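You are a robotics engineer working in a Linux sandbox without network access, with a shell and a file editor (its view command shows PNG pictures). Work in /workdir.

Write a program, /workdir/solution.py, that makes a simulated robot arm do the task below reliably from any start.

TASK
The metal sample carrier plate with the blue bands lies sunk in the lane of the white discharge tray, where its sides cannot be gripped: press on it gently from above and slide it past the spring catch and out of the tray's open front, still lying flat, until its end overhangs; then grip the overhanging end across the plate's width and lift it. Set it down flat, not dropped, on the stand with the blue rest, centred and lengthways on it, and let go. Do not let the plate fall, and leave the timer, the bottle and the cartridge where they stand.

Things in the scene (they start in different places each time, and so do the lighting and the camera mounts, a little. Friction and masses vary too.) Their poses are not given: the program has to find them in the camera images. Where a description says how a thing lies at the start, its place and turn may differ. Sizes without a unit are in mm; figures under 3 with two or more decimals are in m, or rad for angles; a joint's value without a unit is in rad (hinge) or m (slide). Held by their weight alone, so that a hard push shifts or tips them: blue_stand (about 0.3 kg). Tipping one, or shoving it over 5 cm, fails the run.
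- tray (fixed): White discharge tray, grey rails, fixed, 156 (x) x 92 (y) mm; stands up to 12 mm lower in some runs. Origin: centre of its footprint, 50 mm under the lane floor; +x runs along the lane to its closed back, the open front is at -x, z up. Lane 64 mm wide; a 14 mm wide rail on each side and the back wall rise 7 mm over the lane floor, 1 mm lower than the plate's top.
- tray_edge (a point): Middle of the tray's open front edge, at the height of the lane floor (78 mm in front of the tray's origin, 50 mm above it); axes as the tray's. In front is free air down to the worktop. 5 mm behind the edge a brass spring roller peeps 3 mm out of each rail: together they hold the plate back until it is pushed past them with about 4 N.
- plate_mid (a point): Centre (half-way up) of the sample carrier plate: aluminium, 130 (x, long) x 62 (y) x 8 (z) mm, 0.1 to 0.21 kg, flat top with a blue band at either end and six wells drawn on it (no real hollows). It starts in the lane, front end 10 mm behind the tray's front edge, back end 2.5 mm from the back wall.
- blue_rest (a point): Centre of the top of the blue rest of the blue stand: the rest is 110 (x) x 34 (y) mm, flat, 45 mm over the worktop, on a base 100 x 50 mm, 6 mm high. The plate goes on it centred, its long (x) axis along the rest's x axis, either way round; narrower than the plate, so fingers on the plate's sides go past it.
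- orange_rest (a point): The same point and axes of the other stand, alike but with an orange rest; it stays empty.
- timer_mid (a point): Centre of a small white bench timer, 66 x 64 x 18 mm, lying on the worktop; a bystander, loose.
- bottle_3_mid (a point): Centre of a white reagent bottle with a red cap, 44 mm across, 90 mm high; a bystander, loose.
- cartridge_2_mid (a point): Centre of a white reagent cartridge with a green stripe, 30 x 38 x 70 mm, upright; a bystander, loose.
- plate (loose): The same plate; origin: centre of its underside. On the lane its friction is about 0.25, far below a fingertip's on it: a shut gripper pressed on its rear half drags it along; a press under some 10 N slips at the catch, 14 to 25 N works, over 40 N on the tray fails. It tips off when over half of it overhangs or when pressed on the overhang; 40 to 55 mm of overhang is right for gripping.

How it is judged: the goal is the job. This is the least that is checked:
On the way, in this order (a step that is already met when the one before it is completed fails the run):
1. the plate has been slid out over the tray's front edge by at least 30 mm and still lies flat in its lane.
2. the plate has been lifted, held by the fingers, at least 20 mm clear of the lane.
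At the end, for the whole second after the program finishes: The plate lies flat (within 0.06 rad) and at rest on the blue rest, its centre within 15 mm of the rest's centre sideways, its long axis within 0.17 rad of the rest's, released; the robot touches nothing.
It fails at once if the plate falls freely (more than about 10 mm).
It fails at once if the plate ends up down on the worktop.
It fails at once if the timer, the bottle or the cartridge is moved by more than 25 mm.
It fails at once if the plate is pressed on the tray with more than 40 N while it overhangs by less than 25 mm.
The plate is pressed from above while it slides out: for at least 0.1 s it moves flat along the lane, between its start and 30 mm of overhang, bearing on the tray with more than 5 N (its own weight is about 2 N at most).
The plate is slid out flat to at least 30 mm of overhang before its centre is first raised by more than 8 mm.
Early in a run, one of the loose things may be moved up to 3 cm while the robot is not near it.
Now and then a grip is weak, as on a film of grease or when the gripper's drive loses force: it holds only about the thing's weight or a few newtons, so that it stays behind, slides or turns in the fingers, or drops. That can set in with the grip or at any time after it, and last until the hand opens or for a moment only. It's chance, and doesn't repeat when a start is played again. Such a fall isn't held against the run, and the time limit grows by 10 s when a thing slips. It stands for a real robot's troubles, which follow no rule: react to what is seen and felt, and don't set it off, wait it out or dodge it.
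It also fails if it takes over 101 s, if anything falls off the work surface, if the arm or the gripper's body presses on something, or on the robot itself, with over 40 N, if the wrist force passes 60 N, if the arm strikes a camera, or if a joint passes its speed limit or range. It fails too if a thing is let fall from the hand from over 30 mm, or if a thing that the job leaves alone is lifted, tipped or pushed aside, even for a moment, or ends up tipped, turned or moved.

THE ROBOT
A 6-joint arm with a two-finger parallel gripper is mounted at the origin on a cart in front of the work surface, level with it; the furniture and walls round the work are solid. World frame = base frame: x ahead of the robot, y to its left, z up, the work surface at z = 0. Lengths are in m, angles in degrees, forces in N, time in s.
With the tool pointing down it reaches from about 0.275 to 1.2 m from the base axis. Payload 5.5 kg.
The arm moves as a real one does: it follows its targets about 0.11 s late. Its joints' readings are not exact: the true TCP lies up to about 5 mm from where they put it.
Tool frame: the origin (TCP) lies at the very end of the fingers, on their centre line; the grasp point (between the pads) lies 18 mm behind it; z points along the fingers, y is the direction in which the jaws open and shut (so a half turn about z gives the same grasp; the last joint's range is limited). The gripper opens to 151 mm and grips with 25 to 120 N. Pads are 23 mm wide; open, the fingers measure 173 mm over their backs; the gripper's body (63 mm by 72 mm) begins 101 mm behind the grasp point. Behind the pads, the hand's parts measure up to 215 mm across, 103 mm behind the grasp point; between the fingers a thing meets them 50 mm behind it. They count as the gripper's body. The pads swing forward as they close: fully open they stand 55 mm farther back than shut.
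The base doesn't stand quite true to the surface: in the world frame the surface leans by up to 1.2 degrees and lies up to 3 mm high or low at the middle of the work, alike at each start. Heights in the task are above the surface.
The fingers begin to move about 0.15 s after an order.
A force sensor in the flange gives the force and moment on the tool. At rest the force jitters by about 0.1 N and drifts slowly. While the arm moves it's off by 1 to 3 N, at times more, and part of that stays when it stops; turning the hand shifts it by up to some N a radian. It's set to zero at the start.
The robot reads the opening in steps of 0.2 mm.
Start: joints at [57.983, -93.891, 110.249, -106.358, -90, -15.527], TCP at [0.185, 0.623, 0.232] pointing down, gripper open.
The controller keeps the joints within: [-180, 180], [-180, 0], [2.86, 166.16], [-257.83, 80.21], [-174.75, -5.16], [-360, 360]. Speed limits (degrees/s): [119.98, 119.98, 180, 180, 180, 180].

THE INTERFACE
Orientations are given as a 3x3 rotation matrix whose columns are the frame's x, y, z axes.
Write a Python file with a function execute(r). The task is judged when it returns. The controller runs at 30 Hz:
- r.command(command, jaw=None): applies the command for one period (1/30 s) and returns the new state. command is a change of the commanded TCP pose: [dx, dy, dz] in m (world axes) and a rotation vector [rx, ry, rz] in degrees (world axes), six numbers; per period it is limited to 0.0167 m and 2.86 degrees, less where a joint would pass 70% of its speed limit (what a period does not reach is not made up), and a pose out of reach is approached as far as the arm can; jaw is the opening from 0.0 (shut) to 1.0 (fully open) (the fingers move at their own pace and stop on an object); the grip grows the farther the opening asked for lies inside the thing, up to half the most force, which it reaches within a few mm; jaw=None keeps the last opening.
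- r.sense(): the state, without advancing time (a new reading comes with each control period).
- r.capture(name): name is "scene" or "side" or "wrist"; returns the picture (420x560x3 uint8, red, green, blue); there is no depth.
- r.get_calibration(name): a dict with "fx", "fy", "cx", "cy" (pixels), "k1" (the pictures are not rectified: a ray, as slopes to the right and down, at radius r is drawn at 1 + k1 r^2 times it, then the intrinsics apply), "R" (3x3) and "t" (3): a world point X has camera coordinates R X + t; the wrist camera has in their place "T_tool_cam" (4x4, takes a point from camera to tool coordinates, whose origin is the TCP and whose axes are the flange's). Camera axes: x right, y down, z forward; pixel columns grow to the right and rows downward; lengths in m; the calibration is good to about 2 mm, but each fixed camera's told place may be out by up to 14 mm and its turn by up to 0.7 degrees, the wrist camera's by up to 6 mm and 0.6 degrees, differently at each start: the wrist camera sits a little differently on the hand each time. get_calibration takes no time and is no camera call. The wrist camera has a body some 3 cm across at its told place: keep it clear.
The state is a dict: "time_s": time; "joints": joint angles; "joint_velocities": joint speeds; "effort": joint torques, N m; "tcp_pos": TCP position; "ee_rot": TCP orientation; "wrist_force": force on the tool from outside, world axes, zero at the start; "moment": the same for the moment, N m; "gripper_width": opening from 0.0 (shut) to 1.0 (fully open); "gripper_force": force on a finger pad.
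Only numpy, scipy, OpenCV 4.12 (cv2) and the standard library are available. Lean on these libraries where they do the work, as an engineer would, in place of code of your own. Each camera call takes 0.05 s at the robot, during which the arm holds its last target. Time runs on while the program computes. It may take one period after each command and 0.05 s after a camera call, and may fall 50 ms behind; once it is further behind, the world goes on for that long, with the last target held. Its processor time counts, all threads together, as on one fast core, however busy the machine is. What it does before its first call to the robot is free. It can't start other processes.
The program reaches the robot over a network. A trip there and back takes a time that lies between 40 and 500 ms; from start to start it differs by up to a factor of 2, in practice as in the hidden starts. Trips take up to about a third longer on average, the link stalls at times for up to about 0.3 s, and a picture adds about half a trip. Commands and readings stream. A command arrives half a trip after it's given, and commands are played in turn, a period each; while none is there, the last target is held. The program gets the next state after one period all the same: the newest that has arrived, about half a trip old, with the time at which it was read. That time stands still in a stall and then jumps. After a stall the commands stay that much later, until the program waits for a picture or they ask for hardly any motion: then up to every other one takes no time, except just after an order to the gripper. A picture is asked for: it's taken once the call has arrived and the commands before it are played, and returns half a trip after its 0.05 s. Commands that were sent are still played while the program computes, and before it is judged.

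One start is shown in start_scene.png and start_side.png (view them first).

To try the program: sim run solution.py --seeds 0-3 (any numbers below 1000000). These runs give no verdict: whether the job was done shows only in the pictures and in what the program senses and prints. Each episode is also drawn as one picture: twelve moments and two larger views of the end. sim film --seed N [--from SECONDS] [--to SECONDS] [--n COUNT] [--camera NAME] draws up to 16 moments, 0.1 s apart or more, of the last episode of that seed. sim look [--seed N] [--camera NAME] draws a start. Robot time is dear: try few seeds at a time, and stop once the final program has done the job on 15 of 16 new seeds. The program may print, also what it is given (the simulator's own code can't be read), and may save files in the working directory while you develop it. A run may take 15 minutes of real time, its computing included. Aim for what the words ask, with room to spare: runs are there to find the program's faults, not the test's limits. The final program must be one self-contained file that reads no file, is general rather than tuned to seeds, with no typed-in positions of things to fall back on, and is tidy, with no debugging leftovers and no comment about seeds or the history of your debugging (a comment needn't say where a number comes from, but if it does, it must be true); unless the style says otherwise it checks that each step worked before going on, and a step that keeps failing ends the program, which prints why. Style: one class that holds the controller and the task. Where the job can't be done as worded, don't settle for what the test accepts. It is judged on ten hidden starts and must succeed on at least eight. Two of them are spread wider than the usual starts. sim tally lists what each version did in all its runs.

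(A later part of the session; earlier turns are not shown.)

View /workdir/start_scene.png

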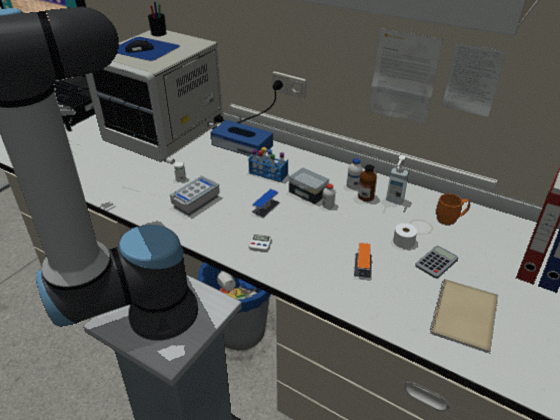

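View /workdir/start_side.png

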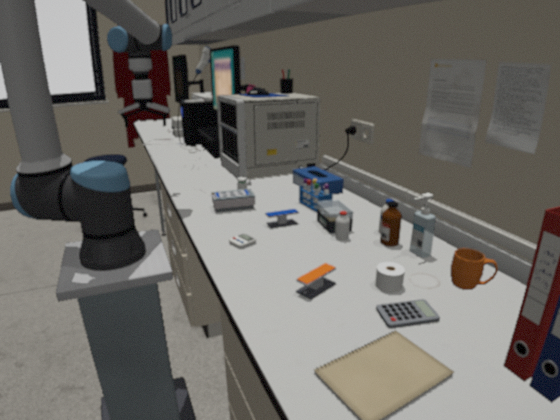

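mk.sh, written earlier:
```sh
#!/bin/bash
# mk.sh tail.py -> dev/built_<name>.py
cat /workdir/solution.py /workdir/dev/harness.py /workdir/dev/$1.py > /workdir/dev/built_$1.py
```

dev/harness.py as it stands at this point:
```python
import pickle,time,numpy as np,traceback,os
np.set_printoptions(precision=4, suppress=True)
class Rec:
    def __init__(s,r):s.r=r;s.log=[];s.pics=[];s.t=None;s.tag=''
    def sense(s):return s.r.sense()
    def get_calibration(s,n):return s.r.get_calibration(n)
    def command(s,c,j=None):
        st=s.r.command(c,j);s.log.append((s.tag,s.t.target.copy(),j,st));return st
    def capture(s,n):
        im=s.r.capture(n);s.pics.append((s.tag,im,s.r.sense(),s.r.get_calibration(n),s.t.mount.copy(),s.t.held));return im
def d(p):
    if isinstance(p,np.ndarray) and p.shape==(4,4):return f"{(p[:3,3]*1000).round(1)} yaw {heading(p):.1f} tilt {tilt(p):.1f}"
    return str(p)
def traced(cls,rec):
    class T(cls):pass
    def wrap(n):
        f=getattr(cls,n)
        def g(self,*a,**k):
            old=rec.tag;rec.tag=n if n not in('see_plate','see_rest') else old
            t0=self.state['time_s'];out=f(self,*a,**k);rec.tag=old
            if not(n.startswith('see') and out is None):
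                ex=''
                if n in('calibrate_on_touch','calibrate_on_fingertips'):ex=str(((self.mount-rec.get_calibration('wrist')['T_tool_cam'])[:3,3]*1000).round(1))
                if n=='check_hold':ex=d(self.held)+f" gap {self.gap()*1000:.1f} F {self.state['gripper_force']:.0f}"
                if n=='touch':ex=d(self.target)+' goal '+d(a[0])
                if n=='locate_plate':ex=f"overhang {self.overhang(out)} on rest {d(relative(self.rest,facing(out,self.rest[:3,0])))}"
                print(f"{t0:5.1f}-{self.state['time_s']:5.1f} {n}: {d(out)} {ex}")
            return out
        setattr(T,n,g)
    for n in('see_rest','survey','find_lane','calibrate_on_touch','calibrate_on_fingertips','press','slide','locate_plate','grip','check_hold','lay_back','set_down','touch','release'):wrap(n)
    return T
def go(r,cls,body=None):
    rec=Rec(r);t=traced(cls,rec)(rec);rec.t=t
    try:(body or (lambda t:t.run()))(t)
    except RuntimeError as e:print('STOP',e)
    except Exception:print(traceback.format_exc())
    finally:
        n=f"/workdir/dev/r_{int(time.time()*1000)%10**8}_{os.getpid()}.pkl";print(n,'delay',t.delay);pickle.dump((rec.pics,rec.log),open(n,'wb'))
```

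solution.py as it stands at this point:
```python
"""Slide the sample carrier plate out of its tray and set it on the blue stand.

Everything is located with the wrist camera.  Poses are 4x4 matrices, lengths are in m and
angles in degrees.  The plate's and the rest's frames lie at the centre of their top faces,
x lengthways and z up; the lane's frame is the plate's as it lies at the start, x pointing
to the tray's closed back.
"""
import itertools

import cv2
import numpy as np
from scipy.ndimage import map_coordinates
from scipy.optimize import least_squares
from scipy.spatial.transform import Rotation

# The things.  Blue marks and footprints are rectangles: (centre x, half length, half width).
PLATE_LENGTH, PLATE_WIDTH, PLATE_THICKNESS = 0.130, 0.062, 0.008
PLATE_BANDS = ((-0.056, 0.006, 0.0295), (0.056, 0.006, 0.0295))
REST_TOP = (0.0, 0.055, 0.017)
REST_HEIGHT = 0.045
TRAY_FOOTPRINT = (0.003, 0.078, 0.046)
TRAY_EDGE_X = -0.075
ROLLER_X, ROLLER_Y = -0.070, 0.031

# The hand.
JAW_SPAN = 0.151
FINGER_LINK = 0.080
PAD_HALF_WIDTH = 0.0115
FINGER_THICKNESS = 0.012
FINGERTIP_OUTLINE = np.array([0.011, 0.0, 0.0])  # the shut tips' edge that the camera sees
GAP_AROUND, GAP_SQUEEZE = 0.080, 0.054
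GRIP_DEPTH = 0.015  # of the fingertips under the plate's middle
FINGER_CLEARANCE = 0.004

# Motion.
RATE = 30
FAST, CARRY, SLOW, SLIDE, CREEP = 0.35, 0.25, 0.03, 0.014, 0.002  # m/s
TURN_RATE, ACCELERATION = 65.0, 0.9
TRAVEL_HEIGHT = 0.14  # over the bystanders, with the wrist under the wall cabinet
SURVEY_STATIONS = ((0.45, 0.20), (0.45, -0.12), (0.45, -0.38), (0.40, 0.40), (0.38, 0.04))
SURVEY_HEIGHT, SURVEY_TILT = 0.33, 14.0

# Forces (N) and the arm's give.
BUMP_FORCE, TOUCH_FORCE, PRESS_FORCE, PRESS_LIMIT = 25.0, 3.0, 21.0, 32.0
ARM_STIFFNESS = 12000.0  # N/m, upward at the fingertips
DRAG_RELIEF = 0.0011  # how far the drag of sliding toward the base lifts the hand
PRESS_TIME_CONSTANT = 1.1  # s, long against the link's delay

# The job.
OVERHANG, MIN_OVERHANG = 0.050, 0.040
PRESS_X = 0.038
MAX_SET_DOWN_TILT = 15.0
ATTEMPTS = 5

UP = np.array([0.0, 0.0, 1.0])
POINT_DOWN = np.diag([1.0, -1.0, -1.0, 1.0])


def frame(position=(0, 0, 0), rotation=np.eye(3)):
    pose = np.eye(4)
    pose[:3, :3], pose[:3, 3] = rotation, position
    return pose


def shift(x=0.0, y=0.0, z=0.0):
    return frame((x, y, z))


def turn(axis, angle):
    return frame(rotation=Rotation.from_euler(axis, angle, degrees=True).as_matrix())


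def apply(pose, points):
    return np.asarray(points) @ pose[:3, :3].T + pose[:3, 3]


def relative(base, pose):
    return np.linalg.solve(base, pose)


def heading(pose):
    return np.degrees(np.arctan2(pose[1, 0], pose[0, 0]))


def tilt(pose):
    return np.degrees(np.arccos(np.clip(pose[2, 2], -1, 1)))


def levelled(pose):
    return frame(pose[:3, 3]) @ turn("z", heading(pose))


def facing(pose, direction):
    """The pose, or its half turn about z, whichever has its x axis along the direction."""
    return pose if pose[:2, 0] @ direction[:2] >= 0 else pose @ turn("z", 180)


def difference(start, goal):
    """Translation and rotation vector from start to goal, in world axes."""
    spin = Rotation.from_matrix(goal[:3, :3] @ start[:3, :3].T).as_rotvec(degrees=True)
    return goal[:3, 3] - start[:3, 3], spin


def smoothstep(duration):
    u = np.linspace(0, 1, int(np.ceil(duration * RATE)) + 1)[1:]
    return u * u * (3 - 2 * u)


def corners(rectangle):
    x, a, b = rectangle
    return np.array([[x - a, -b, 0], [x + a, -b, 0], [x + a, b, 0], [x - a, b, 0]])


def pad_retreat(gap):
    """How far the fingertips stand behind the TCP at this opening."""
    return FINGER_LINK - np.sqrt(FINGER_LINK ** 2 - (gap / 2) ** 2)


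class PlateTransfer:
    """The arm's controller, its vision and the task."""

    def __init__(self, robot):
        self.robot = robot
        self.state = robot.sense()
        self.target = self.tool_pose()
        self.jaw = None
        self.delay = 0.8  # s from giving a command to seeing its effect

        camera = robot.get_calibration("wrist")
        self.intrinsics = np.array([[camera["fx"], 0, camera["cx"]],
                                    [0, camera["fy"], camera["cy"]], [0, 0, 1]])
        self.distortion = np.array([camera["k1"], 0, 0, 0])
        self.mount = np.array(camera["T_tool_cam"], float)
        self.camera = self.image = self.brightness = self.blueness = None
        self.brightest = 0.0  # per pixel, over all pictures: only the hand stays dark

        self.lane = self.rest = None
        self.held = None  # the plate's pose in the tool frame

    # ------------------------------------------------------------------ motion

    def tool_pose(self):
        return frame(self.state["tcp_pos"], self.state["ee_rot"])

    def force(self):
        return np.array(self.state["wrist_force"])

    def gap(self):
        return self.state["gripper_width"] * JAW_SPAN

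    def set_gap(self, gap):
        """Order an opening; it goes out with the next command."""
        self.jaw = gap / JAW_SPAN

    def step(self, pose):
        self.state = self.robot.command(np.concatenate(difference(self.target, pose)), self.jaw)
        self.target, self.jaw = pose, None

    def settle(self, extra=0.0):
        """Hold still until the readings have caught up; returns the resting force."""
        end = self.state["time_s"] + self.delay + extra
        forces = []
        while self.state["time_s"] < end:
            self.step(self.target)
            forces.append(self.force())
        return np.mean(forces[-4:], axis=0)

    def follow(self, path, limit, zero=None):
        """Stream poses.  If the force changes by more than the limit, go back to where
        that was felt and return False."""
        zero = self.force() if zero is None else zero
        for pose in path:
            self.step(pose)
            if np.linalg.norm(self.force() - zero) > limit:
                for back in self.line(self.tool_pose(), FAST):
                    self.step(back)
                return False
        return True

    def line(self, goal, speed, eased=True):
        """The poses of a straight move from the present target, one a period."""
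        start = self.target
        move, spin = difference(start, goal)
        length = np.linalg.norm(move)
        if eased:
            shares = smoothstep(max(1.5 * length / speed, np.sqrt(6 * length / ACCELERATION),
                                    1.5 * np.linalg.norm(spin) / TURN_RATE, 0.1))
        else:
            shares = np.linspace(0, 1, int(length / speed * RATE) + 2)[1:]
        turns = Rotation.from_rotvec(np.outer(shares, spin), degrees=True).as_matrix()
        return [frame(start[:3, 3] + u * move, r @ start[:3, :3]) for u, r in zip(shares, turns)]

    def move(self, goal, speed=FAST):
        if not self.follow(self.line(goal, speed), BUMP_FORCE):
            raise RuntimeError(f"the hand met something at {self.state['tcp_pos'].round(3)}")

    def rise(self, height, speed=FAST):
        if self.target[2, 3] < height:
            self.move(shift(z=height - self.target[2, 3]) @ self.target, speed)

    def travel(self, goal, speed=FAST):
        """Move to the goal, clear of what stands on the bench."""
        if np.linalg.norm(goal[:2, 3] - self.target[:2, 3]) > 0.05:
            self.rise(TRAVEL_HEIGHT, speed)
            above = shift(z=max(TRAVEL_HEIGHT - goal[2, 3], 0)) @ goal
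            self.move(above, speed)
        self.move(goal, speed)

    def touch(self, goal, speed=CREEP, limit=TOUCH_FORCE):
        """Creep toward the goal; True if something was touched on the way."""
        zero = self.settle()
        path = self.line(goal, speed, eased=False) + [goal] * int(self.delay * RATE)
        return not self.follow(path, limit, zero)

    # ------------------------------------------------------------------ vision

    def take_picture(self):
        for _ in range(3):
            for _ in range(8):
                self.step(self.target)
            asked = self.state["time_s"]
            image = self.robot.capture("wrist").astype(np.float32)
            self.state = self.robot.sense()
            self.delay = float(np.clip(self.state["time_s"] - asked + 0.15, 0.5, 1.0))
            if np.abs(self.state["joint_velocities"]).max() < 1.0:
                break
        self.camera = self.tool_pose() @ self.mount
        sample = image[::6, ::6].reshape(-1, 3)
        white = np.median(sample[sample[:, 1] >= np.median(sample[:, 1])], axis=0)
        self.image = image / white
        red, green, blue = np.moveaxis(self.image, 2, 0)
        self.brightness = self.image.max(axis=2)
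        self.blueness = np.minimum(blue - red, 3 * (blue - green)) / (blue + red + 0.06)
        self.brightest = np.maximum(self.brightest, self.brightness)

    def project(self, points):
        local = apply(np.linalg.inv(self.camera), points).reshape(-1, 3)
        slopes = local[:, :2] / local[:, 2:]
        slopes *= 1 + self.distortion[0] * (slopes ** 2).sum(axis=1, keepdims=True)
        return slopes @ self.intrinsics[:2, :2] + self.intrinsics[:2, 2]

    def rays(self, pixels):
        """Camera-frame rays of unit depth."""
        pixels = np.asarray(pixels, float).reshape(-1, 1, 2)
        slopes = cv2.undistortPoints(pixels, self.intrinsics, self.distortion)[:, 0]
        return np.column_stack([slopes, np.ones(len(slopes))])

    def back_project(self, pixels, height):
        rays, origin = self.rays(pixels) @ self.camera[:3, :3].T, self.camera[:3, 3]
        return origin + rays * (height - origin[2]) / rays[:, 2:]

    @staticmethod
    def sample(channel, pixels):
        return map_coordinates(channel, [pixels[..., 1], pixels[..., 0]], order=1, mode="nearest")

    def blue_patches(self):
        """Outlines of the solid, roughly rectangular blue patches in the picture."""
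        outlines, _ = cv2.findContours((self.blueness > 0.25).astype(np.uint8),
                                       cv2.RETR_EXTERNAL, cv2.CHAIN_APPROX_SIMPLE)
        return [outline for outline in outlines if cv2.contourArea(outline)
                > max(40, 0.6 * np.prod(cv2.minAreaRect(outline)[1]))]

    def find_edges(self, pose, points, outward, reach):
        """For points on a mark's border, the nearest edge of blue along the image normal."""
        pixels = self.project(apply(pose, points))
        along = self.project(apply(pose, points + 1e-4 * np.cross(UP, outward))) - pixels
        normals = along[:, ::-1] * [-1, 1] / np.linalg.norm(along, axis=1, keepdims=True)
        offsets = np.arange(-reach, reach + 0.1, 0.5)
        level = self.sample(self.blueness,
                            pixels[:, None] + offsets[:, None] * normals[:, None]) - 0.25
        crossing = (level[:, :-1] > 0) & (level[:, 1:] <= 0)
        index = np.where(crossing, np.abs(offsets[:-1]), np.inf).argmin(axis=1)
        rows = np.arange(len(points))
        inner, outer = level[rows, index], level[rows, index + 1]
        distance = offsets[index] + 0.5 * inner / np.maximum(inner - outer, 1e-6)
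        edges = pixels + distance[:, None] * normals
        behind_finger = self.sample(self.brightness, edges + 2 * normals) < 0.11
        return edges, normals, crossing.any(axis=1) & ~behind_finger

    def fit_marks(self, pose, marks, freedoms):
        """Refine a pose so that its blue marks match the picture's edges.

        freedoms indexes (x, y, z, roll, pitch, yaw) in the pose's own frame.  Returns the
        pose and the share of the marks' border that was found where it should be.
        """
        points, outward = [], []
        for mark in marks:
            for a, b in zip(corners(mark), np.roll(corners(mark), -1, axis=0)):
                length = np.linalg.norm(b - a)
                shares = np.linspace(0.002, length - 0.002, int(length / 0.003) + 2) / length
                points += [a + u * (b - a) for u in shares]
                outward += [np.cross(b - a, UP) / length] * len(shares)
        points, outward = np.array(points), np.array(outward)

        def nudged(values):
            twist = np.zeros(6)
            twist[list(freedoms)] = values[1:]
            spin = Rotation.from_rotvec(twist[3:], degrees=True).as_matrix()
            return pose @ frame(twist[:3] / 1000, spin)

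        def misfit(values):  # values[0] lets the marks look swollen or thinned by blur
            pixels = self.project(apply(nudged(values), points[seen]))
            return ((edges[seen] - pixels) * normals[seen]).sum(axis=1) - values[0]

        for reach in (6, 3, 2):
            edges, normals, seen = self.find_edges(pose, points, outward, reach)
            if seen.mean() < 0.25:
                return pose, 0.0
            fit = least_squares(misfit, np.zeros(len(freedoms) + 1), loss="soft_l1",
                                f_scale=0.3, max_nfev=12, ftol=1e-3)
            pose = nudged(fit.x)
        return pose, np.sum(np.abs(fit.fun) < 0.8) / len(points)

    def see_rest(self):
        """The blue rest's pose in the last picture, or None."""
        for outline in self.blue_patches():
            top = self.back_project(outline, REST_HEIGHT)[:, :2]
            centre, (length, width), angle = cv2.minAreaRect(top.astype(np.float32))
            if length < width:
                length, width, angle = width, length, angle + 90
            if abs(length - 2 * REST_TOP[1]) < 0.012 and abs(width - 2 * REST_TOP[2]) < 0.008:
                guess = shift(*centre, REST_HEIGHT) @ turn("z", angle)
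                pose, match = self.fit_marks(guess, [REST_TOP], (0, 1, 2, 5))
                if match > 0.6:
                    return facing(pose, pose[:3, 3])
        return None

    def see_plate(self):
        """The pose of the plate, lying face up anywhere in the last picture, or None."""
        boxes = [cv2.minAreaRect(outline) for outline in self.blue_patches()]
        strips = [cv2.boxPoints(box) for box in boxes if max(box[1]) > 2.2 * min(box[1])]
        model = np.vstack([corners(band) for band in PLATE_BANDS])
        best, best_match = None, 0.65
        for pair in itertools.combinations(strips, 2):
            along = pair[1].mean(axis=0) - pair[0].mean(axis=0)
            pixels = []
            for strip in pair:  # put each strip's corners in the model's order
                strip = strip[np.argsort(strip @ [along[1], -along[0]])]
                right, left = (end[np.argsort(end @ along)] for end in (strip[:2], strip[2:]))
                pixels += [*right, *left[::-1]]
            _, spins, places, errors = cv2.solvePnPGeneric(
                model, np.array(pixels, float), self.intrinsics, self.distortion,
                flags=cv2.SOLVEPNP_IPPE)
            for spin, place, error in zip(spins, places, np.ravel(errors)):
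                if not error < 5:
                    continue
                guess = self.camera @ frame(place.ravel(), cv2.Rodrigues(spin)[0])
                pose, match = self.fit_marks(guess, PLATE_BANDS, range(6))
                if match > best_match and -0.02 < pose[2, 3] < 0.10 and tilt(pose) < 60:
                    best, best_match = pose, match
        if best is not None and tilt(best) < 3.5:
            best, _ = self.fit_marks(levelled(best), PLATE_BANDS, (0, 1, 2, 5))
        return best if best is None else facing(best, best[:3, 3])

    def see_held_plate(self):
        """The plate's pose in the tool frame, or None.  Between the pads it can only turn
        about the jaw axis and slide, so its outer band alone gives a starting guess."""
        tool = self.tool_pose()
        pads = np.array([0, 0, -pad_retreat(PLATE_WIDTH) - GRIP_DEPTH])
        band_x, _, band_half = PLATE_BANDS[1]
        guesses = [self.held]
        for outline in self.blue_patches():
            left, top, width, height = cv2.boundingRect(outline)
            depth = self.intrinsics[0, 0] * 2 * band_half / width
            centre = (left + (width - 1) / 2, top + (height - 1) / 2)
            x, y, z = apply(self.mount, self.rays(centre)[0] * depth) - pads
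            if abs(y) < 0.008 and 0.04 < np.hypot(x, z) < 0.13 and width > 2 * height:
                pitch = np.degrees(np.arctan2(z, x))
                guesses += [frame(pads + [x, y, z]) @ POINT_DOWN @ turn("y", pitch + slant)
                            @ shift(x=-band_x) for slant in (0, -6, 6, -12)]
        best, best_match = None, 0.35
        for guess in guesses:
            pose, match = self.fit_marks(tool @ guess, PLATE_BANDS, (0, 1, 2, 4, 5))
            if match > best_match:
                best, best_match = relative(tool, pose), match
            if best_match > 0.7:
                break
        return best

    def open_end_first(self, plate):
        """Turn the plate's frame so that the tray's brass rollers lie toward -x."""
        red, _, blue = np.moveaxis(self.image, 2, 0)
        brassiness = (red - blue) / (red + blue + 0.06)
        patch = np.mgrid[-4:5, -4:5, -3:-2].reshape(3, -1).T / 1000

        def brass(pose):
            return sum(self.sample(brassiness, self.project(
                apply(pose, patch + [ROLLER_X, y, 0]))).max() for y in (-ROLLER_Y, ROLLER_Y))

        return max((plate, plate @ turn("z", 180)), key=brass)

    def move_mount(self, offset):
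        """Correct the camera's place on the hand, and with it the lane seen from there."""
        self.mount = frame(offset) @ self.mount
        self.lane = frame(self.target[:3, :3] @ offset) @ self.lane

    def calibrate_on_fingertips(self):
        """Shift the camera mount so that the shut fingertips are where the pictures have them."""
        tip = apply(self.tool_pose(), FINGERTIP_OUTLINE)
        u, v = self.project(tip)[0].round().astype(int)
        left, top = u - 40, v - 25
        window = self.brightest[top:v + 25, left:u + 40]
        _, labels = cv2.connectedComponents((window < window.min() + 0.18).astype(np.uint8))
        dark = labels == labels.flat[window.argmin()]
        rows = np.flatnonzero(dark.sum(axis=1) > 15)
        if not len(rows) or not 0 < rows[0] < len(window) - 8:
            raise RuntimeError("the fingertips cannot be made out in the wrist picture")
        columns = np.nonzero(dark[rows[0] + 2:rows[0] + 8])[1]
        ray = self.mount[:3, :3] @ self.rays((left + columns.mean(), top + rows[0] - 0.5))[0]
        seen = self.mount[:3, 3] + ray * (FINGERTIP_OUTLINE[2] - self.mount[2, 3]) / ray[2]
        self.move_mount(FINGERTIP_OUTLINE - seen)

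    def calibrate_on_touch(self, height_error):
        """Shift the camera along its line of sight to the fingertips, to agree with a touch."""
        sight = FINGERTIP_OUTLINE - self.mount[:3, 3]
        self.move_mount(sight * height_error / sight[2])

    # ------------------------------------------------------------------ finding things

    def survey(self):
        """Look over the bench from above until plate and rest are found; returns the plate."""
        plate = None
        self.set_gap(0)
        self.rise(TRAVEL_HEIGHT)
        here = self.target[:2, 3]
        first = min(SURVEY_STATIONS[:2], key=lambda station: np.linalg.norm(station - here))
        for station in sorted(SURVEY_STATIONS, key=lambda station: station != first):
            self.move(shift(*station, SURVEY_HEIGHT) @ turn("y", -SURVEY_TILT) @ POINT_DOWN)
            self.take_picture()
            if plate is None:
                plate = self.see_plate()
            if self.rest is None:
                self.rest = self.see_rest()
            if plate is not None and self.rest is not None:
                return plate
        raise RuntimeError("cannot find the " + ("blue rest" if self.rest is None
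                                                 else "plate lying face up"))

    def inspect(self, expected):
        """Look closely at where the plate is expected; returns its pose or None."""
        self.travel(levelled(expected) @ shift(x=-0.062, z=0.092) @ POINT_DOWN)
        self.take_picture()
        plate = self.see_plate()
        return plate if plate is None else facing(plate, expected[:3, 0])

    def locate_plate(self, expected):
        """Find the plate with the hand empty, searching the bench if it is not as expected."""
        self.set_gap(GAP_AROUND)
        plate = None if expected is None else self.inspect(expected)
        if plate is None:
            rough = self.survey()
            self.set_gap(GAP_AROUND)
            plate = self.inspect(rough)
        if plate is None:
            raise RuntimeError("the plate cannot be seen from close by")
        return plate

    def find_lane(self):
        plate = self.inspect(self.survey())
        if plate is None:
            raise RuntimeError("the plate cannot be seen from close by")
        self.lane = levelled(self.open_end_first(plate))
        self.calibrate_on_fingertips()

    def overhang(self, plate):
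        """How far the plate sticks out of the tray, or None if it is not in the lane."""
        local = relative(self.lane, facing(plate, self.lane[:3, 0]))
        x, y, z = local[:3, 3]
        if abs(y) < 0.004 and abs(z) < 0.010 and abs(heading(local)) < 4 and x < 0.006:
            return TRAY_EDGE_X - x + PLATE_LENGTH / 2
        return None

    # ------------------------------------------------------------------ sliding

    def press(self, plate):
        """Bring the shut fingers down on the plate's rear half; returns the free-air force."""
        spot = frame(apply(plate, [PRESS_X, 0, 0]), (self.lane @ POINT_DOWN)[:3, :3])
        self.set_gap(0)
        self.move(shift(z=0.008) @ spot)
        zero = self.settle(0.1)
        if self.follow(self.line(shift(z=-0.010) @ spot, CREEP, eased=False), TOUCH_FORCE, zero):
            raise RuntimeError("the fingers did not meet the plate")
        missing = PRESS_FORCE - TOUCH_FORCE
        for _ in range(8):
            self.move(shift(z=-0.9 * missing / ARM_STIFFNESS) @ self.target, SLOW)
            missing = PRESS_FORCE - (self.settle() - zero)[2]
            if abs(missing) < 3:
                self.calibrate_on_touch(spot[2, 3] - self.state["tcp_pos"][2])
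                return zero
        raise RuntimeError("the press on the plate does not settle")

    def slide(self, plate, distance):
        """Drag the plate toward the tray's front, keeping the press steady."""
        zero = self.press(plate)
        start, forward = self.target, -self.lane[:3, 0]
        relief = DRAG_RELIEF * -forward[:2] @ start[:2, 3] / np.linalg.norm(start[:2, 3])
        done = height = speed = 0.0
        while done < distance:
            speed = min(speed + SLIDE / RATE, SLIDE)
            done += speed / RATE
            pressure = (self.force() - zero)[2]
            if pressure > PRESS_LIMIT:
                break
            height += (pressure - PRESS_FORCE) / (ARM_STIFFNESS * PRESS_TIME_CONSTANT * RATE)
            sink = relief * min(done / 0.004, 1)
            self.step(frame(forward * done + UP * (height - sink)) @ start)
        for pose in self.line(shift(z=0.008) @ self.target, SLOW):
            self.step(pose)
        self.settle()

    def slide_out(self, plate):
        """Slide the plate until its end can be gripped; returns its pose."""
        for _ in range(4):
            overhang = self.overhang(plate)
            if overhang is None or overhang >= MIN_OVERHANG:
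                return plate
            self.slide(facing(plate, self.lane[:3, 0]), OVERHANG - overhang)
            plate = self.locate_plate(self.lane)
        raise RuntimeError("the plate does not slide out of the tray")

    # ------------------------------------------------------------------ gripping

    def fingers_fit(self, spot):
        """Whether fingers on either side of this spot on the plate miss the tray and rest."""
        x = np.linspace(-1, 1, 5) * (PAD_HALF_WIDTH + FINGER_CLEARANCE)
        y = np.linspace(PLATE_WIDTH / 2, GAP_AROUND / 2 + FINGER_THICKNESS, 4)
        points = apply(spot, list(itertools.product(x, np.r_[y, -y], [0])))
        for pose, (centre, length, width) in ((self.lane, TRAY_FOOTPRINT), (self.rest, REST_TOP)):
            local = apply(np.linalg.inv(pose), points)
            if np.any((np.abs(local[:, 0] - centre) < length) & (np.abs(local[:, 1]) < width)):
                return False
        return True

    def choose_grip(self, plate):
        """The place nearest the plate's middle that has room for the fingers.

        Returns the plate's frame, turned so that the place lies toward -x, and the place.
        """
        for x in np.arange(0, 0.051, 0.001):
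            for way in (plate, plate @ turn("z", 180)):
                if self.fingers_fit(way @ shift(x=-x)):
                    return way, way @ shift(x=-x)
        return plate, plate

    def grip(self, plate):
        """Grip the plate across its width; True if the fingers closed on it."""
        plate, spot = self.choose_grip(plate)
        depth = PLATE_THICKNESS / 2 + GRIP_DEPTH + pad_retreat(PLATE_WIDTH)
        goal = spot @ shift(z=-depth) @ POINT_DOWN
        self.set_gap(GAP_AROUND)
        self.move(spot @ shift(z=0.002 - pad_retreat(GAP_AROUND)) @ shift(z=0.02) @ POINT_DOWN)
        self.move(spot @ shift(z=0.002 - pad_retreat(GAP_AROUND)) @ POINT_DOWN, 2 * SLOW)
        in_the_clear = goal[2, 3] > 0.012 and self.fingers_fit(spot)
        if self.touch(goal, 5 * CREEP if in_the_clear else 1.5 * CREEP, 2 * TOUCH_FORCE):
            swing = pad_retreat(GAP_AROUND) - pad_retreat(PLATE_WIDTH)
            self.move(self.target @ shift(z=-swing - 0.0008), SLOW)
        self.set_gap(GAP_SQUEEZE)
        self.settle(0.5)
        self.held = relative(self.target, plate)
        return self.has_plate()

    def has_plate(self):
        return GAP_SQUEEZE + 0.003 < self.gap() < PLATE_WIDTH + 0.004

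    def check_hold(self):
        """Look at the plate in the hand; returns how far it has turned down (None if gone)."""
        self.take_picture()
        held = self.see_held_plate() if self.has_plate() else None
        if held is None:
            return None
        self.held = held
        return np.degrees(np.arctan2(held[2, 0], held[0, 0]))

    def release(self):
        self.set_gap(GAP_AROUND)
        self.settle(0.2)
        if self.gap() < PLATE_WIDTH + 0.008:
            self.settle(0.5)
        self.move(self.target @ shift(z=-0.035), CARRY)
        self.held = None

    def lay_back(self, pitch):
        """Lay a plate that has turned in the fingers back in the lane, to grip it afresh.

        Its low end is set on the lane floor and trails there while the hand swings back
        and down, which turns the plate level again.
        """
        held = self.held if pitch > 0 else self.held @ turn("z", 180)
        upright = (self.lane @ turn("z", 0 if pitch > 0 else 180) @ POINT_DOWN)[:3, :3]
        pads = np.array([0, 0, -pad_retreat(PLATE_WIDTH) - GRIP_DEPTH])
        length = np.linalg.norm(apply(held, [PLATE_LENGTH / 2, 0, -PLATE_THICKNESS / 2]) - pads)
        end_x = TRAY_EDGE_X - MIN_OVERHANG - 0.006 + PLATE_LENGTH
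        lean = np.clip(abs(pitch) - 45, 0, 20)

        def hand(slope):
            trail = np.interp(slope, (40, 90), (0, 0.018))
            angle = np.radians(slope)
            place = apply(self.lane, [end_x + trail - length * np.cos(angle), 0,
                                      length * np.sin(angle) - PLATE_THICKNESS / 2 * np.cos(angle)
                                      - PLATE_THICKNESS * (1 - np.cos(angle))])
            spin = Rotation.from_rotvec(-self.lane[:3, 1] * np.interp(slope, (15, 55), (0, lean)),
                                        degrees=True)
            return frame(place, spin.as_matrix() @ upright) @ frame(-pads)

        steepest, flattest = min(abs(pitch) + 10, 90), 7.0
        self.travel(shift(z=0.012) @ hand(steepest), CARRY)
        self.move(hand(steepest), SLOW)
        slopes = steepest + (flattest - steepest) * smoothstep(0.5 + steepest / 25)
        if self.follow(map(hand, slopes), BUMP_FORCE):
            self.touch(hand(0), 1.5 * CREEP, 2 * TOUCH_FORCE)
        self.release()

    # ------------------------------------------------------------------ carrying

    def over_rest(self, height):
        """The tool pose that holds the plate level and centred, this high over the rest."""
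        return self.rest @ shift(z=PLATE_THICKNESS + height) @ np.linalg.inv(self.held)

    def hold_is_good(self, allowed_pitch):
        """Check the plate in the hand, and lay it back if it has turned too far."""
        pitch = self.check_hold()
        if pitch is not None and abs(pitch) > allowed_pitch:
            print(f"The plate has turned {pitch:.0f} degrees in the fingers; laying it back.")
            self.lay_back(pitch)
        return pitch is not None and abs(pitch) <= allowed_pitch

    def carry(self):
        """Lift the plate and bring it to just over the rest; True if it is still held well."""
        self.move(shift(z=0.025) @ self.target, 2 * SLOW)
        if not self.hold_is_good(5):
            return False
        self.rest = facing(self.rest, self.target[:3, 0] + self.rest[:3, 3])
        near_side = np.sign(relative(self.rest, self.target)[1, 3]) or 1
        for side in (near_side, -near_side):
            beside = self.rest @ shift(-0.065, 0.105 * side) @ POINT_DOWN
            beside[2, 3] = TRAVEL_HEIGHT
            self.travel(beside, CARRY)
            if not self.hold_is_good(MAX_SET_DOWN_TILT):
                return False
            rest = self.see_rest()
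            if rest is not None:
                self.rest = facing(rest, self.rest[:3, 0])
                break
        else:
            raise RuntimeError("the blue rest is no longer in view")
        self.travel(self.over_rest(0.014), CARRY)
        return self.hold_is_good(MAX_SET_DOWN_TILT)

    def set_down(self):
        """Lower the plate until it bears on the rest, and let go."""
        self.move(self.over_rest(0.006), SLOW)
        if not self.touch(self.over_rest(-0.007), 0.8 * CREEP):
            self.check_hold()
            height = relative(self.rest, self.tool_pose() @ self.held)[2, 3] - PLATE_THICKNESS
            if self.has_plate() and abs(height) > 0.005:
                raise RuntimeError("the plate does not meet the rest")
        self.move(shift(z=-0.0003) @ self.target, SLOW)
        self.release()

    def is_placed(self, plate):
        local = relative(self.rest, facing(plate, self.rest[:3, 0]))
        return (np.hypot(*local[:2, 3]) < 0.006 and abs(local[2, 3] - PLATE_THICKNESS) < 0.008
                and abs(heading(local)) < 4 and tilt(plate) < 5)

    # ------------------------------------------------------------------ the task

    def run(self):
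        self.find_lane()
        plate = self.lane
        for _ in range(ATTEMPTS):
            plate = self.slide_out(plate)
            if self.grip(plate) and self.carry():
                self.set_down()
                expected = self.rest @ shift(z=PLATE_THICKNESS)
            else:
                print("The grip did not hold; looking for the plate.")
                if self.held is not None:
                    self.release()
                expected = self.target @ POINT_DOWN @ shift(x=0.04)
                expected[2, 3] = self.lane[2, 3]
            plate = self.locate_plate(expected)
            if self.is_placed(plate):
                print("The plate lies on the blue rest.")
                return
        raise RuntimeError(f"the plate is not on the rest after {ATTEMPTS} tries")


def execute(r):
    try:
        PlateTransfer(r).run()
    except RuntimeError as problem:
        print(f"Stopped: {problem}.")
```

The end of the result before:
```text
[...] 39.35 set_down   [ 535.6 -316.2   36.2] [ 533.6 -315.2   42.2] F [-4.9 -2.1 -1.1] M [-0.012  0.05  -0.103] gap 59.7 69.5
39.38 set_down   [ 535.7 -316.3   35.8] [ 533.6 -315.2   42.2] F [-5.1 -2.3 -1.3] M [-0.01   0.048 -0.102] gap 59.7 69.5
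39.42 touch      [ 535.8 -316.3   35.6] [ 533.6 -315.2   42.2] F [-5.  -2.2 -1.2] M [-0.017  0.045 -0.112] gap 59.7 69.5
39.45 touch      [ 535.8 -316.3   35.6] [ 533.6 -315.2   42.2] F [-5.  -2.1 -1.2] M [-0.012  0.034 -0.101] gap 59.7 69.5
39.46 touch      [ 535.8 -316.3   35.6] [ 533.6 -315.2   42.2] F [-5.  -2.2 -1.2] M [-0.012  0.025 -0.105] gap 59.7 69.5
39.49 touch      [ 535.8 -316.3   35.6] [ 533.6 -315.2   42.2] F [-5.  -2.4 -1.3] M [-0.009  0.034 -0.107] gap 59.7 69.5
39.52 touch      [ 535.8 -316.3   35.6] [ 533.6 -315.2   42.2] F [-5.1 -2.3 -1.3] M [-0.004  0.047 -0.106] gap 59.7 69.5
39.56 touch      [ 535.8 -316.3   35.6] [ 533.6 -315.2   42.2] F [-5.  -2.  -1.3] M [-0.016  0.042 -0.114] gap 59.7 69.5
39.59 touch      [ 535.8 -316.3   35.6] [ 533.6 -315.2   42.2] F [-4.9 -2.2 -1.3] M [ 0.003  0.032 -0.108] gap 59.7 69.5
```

```bash
cd /workdir; python3 - <<'E'
s=open('solution.py').read()
def rep(a,b):
    global s
    assert s.count(a)==1,a
    s=s.replace(a,b)
def between(a,b,new):
    global s
    i=s.index(a);j=s.index(b,i);s=s[:i]+new+s[j:]
rep("GRIP_DEPTH = 0.015  # of the fingertips under the plate's middle\n",
"DEEP_GRIP, SHALLOW_GRIP = 0.019, 0.0065  # depth of the fingertips under the plate's top\nPAD_CENTRE = np.array([0.0, 0.0, -0.022])  # in the tool frame, closed on the plate\n")
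rep("ROLLER_X, ROLLER_Y = -0.070, 0.031\n","ROLLER_X, ROLLER_Y = -0.070, 0.031\nRAIL_HEIGHT = 0.007\n")
rep("        self.held = None  # the plate's pose in the tool frame\n","        self.held = None  # the plate's pose in the tool frame\n        self.last_felt = None  # where the plate was when the fingers last felt it\n")
rep("        self.target, self.jaw = pose, None\n","""        self.target, self.jaw = pose, None
        if self.held is not None and self.has_plate():
            self.last_felt = self.tool_pose() @ self.held
""")
between("    def travel(self","    def touch(self",'''    def travel(self, goal, speed=FAST, height=TRAVEL_HEIGHT):
        """Move to the goal, clear of what stands on the bench."""
        if np.linalg.norm(goal[:2, 3] - self.target[:2, 3]) > 0.05:
            self.rise(height, speed)
            self.move(shift(z=max(height - goal[2, 3], 0)) @ goal, speed)
        self.move(goal, speed)

''')
rep("        self.camera = self.tool_pose() @ self.mount\n","""        if np.linalg.norm(self.state["tcp_pos"] - self.target[:3, 3]) > 0.008:
            self.target = self.tool_pose()  # the arm could not follow, and will not make it up
        self.camera = self.tool_pose() @ self.mount
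""")
rep("""        pads = np.array([0, 0, -pad_retreat(PLATE_WIDTH) - GRIP_DEPTH])
        band_x""","        band_x")
rep("self.rays(centre)[0] * depth) - pads","self.rays(centre)[0] * depth) - PAD_CENTRE")
rep("frame(pads + [x, y, z])","frame(PAD_CENTRE + [x, y, z])")
rep("        self.move(shift(z=0.008) @ spot)","        self.move(shift(z=0.0095) @ spot)")
between("    def find_lane(self","    def overhang(self",'''    def find_lane(self):
        """Fix the lane's frame from the plate lying in it, and calibrate the camera."""
        plate = self.inspect(self.survey())
        if plate is not None:
            turned = self.open_end_first(plate)
            if turned is not plate:
                plate = self.inspect(turned)
        if plate is None:
            raise RuntimeError("the plate cannot be seen from close by")
        self.lane = levelled(plate)
        self.calibrate_on_fingertips()

''')
between("    def grip(self","    # ------------------------------------------------------------------ carrying",'''    def grip(self, plate):
        """Grip the plate across its width; True if the fingers closed on it."""
        plate, spot = self.choose_grip(plate)
        free_below = spot[2, 3] > 0.035 and tilt(plate) < 10 and self.fingers_fit(spot)
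        depth = (DEEP_GRIP if free_below else SHALLOW_GRIP) + pad_retreat(PLATE_WIDTH)
        level_with_top = spot @ shift(z=-pad_retreat(GAP_AROUND))
        self.set_gap(GAP_AROUND)
        self.move(level_with_top @ shift(z=0.025) @ POINT_DOWN)
        self.move(level_with_top @ shift(z=0.002) @ POINT_DOWN, 2 * SLOW)
        if self.touch(spot @ shift(z=-depth) @ POINT_DOWN, 5 * CREEP if free_below else CREEP,
                      2 * TOUCH_FORCE):
            swing = pad_retreat(GAP_AROUND) - pad_retreat(PLATE_WIDTH)
            self.move(self.target @ shift(z=-swing - 0.001), SLOW)
        self.held, self.last_felt = relative(self.target, plate), plate
        self.set_gap(GAP_SQUEEZE)
        self.settle(0.3)
        if self.gap() > PLATE_WIDTH:
            self.settle()
        return self.has_plate()

    def has_plate(self):
        return GAP_SQUEEZE + 0.003 < self.gap() < PLATE_WIDTH + 0.004

    def pitch(self):
        """How far the plate's outer end has turned down in the fingers."""
        return np.degrees(np.arctan2(self.held[2, 0], self.held[0, 0]))

    def pivot(self):
        """The point, in the tool frame, about which the plate turns between the pads."""
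        x = apply(np.linalg.inv(self.held), PAD_CENTRE)[0]
        return apply(self.held, [x, 0, -PLATE_THICKNESS / 2])

    def check_hold(self):
        """Measure the plate's pose in the hand; False if it is no longer there."""
        for _ in range(2):
            self.take_picture()
            if not self.has_plate():
                return False
            held = self.see_held_plate()
            if held is not None:
                self.held = held
                return True
        # Felt but not seen: it hangs straight down, edge-on to the camera.
        pivot = self.pivot()
        self.held = frame(pivot) @ turn("y", self.pitch() - 100) @ frame(-pivot) @ self.held
        return True

    def release(self):
        self.set_gap(GAP_AROUND)
        self.held = None
        self.settle(0.2)
        if self.gap() < PLATE_WIDTH + 0.008:
            self.settle()
        if self.target[2, 3] < TRAVEL_HEIGHT - 0.035:
            self.move(self.target @ shift(z=-0.035), CARRY)

    def lay_back(self):
        """Lay a plate that has shifted in the fingers back in the lane, to grip it afresh.

        Its low end is set on the lane floor and trails there while the hand swings back
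        and down, which turns the plate level again.
        """
        pitch, pivot = self.pitch(), self.pivot()
        print(f"The plate has slipped in the fingers ({pitch:.0f} degrees); laying it back.")
        way = turn("z", 0 if pitch > -MAX_SET_DOWN_TILT else 180)
        floor = self.lane @ shift(z=-PLATE_THICKNESS)
        low_end = [PLATE_LENGTH / 2, 0, -PLATE_THICKNESS / 2]
        length = np.linalg.norm(apply(self.held @ way, low_end) - pivot)
        end_x = TRAY_EDGE_X - (OVERHANG + MIN_OVERHANG) / 2 + PLATE_LENGTH
        lean = np.clip(abs(pitch) - 45, 0, 22)  # keeps a firmly held plate from jamming upright

        def hand(slope):
            cos, sin = np.cos(np.radians(slope)), np.sin(np.radians(slope))
            place = shift(x=end_x + np.interp(slope, (40, 90), (0, 0.018)) - length * cos,
                          z=length * sin + PLATE_THICKNESS / 2 * cos)
            leaning = turn("y", -np.interp(slope, (20, 55), (0, lean)))
            return floor @ place @ leaning @ way @ POINT_DOWN @ frame(-pivot)

        steep, shallow = (90.0 if abs(pitch) > 60 else max(abs(pitch), 14.0)), 14.0
        if np.linalg.norm(hand(shallow)[:3, 3] - self.target[:3, 3]) > 0.02:
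            self.travel(shift(z=0.012) @ hand(steep), CARRY, TRAVEL_HEIGHT + 0.025)
            self.move(hand(steep), SLOW)
            slopes = steep + (shallow - steep) * smoothstep(0.3 + (steep - shallow) / 25)
            self.follow(map(hand, slopes), BUMP_FORCE)
            if not self.check_hold():
                return
        # The rollers have sprung back under the plate: lower it to just above them.
        plate = relative(floor, self.target @ self.held @ shift(z=-PLATE_THICKNESS))
        above = plate[2, 3] + (ROLLER_X - plate[0, 3]) * plate[2, 0] / plate[0, 0] - RAIL_HEIGHT
        if above > 0.002:
            self.follow(self.line(shift(z=0.001 - above) @ self.target, SLOW / 2), BUMP_FORCE)
        self.last_felt = self.target @ self.held

''')
between("    def hold_is_good(self","    def is_placed(self",'''    def hold_is_good(self, max_pitch=MAX_SET_DOWN_TILT, max_shift=np.inf):
        """Check the plate in the hand, and lay it back if it has slipped too far."""
        before = self.held[:3, 3]
        if not self.check_hold():
            print("The plate has slipped out of the fingers.")
            return False
        if abs(self.pitch()) > max_pitch or np.linalg.norm(self.held[:3, 3] - before) > max_shift:
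            self.lay_back()
            return False
        return True

    def carry(self):
        """Lift the plate and bring it to just over the rest; True if it is still held well."""
        self.move(shift(z=0.025) @ self.target, 2 * SLOW)
        if not self.hold_is_good(max_pitch=7, max_shift=0.007):
            return False
        self.rest = facing(self.rest, self.rest[:3, 3])
        near_side = 1 if relative(self.rest, self.target)[1, 3] > -0.02 else -1
        for side in (near_side, -near_side):
            beside = self.rest @ shift(-0.065, 0.11 * side) @ POINT_DOWN
            beside[2, 3] = TRAVEL_HEIGHT
            self.travel(beside, CARRY)
            if not self.hold_is_good():
                return False
            rest = self.see_rest()
            if rest is not None:
                self.rest = facing(rest, self.rest[:3, 0])
                self.travel(self.over_rest(0.014), CARRY)
                return self.hold_is_good()
        raise RuntimeError("the blue rest is no longer in view")

    def set_down(self):
        """Lower the plate until it bears on the rest."""
        self.move(self.over_rest(0.006), SLOW)
        if not self.touch(self.over_rest(-0.007), 0.8 * CREEP) and self.check_hold():
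            # Nothing felt: the plate must have come to lie on the rest and slid in the fingers.
            plate = relative(self.rest, self.tool_pose() @ self.held)
            if abs(plate[2, 3] - PLATE_THICKNESS) > 0.005:
                raise RuntimeError("the plate does not meet the rest")

''')
between("        for _ in range(ATTEMPTS):","            if self.is_placed(plate):",'''        for _ in range(ATTEMPTS):
            plate = self.slide_out(plate)
            if self.grip(plate) and self.carry():
                self.set_down()
            self.release()
            expected = facing(levelled(self.last_felt), self.target[:3, 0])
            expected[2, 3] = min(expected[2, 3], self.lane[2, 3])
            plate = self.locate_plate(expected)
''')
open('solution.py','w').write(s)

h=open('dev/harness.py').read()
h=h.replace("""        st=s.r.command(c,j);""","""        j=s.weak(j)
        st=s.r.command(c,j);""")
h=h.replace("class Rec:","""WEAK=None
class Rec:
    n=None;done=False
    def weak(s,j):
        if WEAK is None or s.done:return j
        on,dur,gap=WEAK
        if s.n is None:
            if j is not None and abs(j*JAW_SPAN-GAP_SQUEEZE)<1e-6:s.n=0
            else:return j
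        elif j is not None:s.done=True;return j
        k=s.n;s.n+=1
        if k==int(on*30):print('   << weaken at',s.r.sense()['time_s']);return gap/JAW_SPAN
        if k==int((on+dur)*30):s.done=True;return GAP_SQUEEZE/JAW_SPAN
        return j""")
h=h.replace("ex=d(self.held)+f","ex=f'pitch {self.pitch():.1f} '+d(self.held)+f")
open('dev/harness.py','w').write(h)
E
cat > dev/weak.sh <<'E'
#!/bin/bash
# weak.sh name seed on dur gap
cd /workdir; printf "WEAK=($3,$4,$5)\ndef execute(r):go(r,PlateTransfer)\n" > dev/w$1.py; dev/mk.sh w$1; sim run dev/built_w$1.py --seeds $2 | grep -v "calibrate\|survey\|find_lane\|press:"
E
chmod +x dev/weak.sh
dev/weak.sh A 10 0.9 99 0.0619; dev/weak.sh B 11 3.8 0.4 0.0619
```

```text
seed 10: ran (50.97 s, 0.25 s of it while the program computed)
  peaks (forces smoothed over 0.04 s; joint_speed as a share of its limit): {'wrist_N': 21.86, 'joint_speed': 0.33}
  printed:
      2.9-  2.9 see_rest: [433.1 -92.5  36.1] yaw -13.7 tilt 0.0 
      5.2- 17.7 slide: None 
     17.7- 19.3 locate_plate: [460.3  61.   54.4] yaw -7.2 tilt 0.0 overhang 0.049390122403382655 on rest [-10.  155.6  18.3] yaw 6.6 tilt 0.0
     20.7- 23.8 touch: False [428.5  65.   29.1] yaw -7.2 tilt 180.0 goal [428.5  65.   29.1] yaw -7.2 tilt 180.0
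       << weaken at 24.7333
     19.3- 24.8 grip: True 
     25.5- 26.2 check_hold: True pitch 13.1 [ 32.1  -0.1 -17.7] yaw -0.3 tilt 166.9 gap 62.0 F 5
    The plate has slipped in the fingers (13 degrees); laying it back.
     26.2- 27.2 lay_back: None 
     27.2- 28.7 release: None 
     28.7- 30.3 locate_plate: [460.2  61.3  61.9] yaw -6.9 tilt 4.6 overhang 0.04950957978851958 on rest [-10.1 155.9  25.8] yaw 6.8 tilt 4.6
     31.6- 34.9 touch: False [426.5  65.3  39.3] yaw -6.9 tilt 175.4 goal [426.5  65.3  39.3] yaw -6.9 tilt 175.4
     30.3- 36.0 grip: True 
     36.6- 37.5 check_hold: True pitch 0.1 [ 32.    0.1 -23.8] yaw -0.0 tilt 179.9 gap 60.0 F 64
     38.3- 39.1 check_hold: True pitch 0.0 [ 32.    0.1 -23.9] yaw -0.0 tilt 180.0 gap 60.0 F 64
     39.1- 39.1 see_rest: [ 442.  -116.2   42.7] yaw -13.6 tilt 0.0 
     40.9- 41.8 check_hold: True pitch 0.0 [ 32.    0.1 -23.9] yaw -0.0 tilt 180.0 gap 60.0 F 64
     42.2- 46.2 touch: True [ 411.  -108.7   28.8] yaw -13.6 tilt 180.0 goal [ 410.9 -108.6   19.8] yaw -13.6 tilt 180.0
     41.8- 46.2 set_down: None 
     46.2- 47.8 release: None 
     47.8- 49.4 locate_plate: [ 441.9 -116.1   53.3] yaw -13.6 tilt 0.0 overhang None on rest [-0.1  0.1 10.6] yaw -0.0 tilt 0.0
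    The plate lies on the blue rest.
    /workdir/dev/r_22429176_1503.pkl delay 0.7250000000000029
seed 10 drawn, picture: /workdir/pics/film_16_10.png
1 run
seed 11: stopped at 39.94 s: the force at the wrist passed 60 N (39.94 s, 0.11 s of it while the program computed)
  peaks (forces smoothed over 0.04 s; joint_speed as a share of its limit): {'wrist_N': 60.02, 'joint_speed': 0.33}
  printed:
      3.1-  3.1 see_rest: [ 616.8 -179.8   50.4] yaw -6.1 tilt 0.0 
      5.4- 18.8 slide: None 
     18.8- 20.8 locate_plate: [452.3  95.1  51.2] yaw -13.3 tilt 0.0 overhang 0.04929858110047824 on rest [-192.9  255.8    0.8] yaw -7.1 tilt 0.0
     22.1- 25.9 touch: False [421.2 102.5  25.9] yaw -13.3 tilt 180.0 goal [421.2 102.5  25.9] yaw -13.3 tilt 180.0
     20.8- 27.1 grip: True 
     27.8- 28.8 check_hold: True pitch -0.6 [ 32.2  -0.7 -25.8] yaw -0.5 tilt 179.4 gap 60.0 F 64
       << weaken at 30.5167
     31.0- 32.3 check_hold: True pitch 57.1 [19.9 -0.   8.9] yaw 0.5 tilt 122.9 gap 60.2 F 65
    The plate has slipped in the fingers (57 degrees); laying it back.
     37.0- 38.2 check_hold: True pitch 14.3 [ 34.2  -0.4 -14.5] yaw -0.0 tilt 165.7 gap 60.0 F 63
     32.3- 39.4 lay_back: None 
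    /workdir/dev/r_22473980_1526.pkl delay 1.0
seed 11 drawn, picture: /workdir/pics/film_17_11.png
1 run
```

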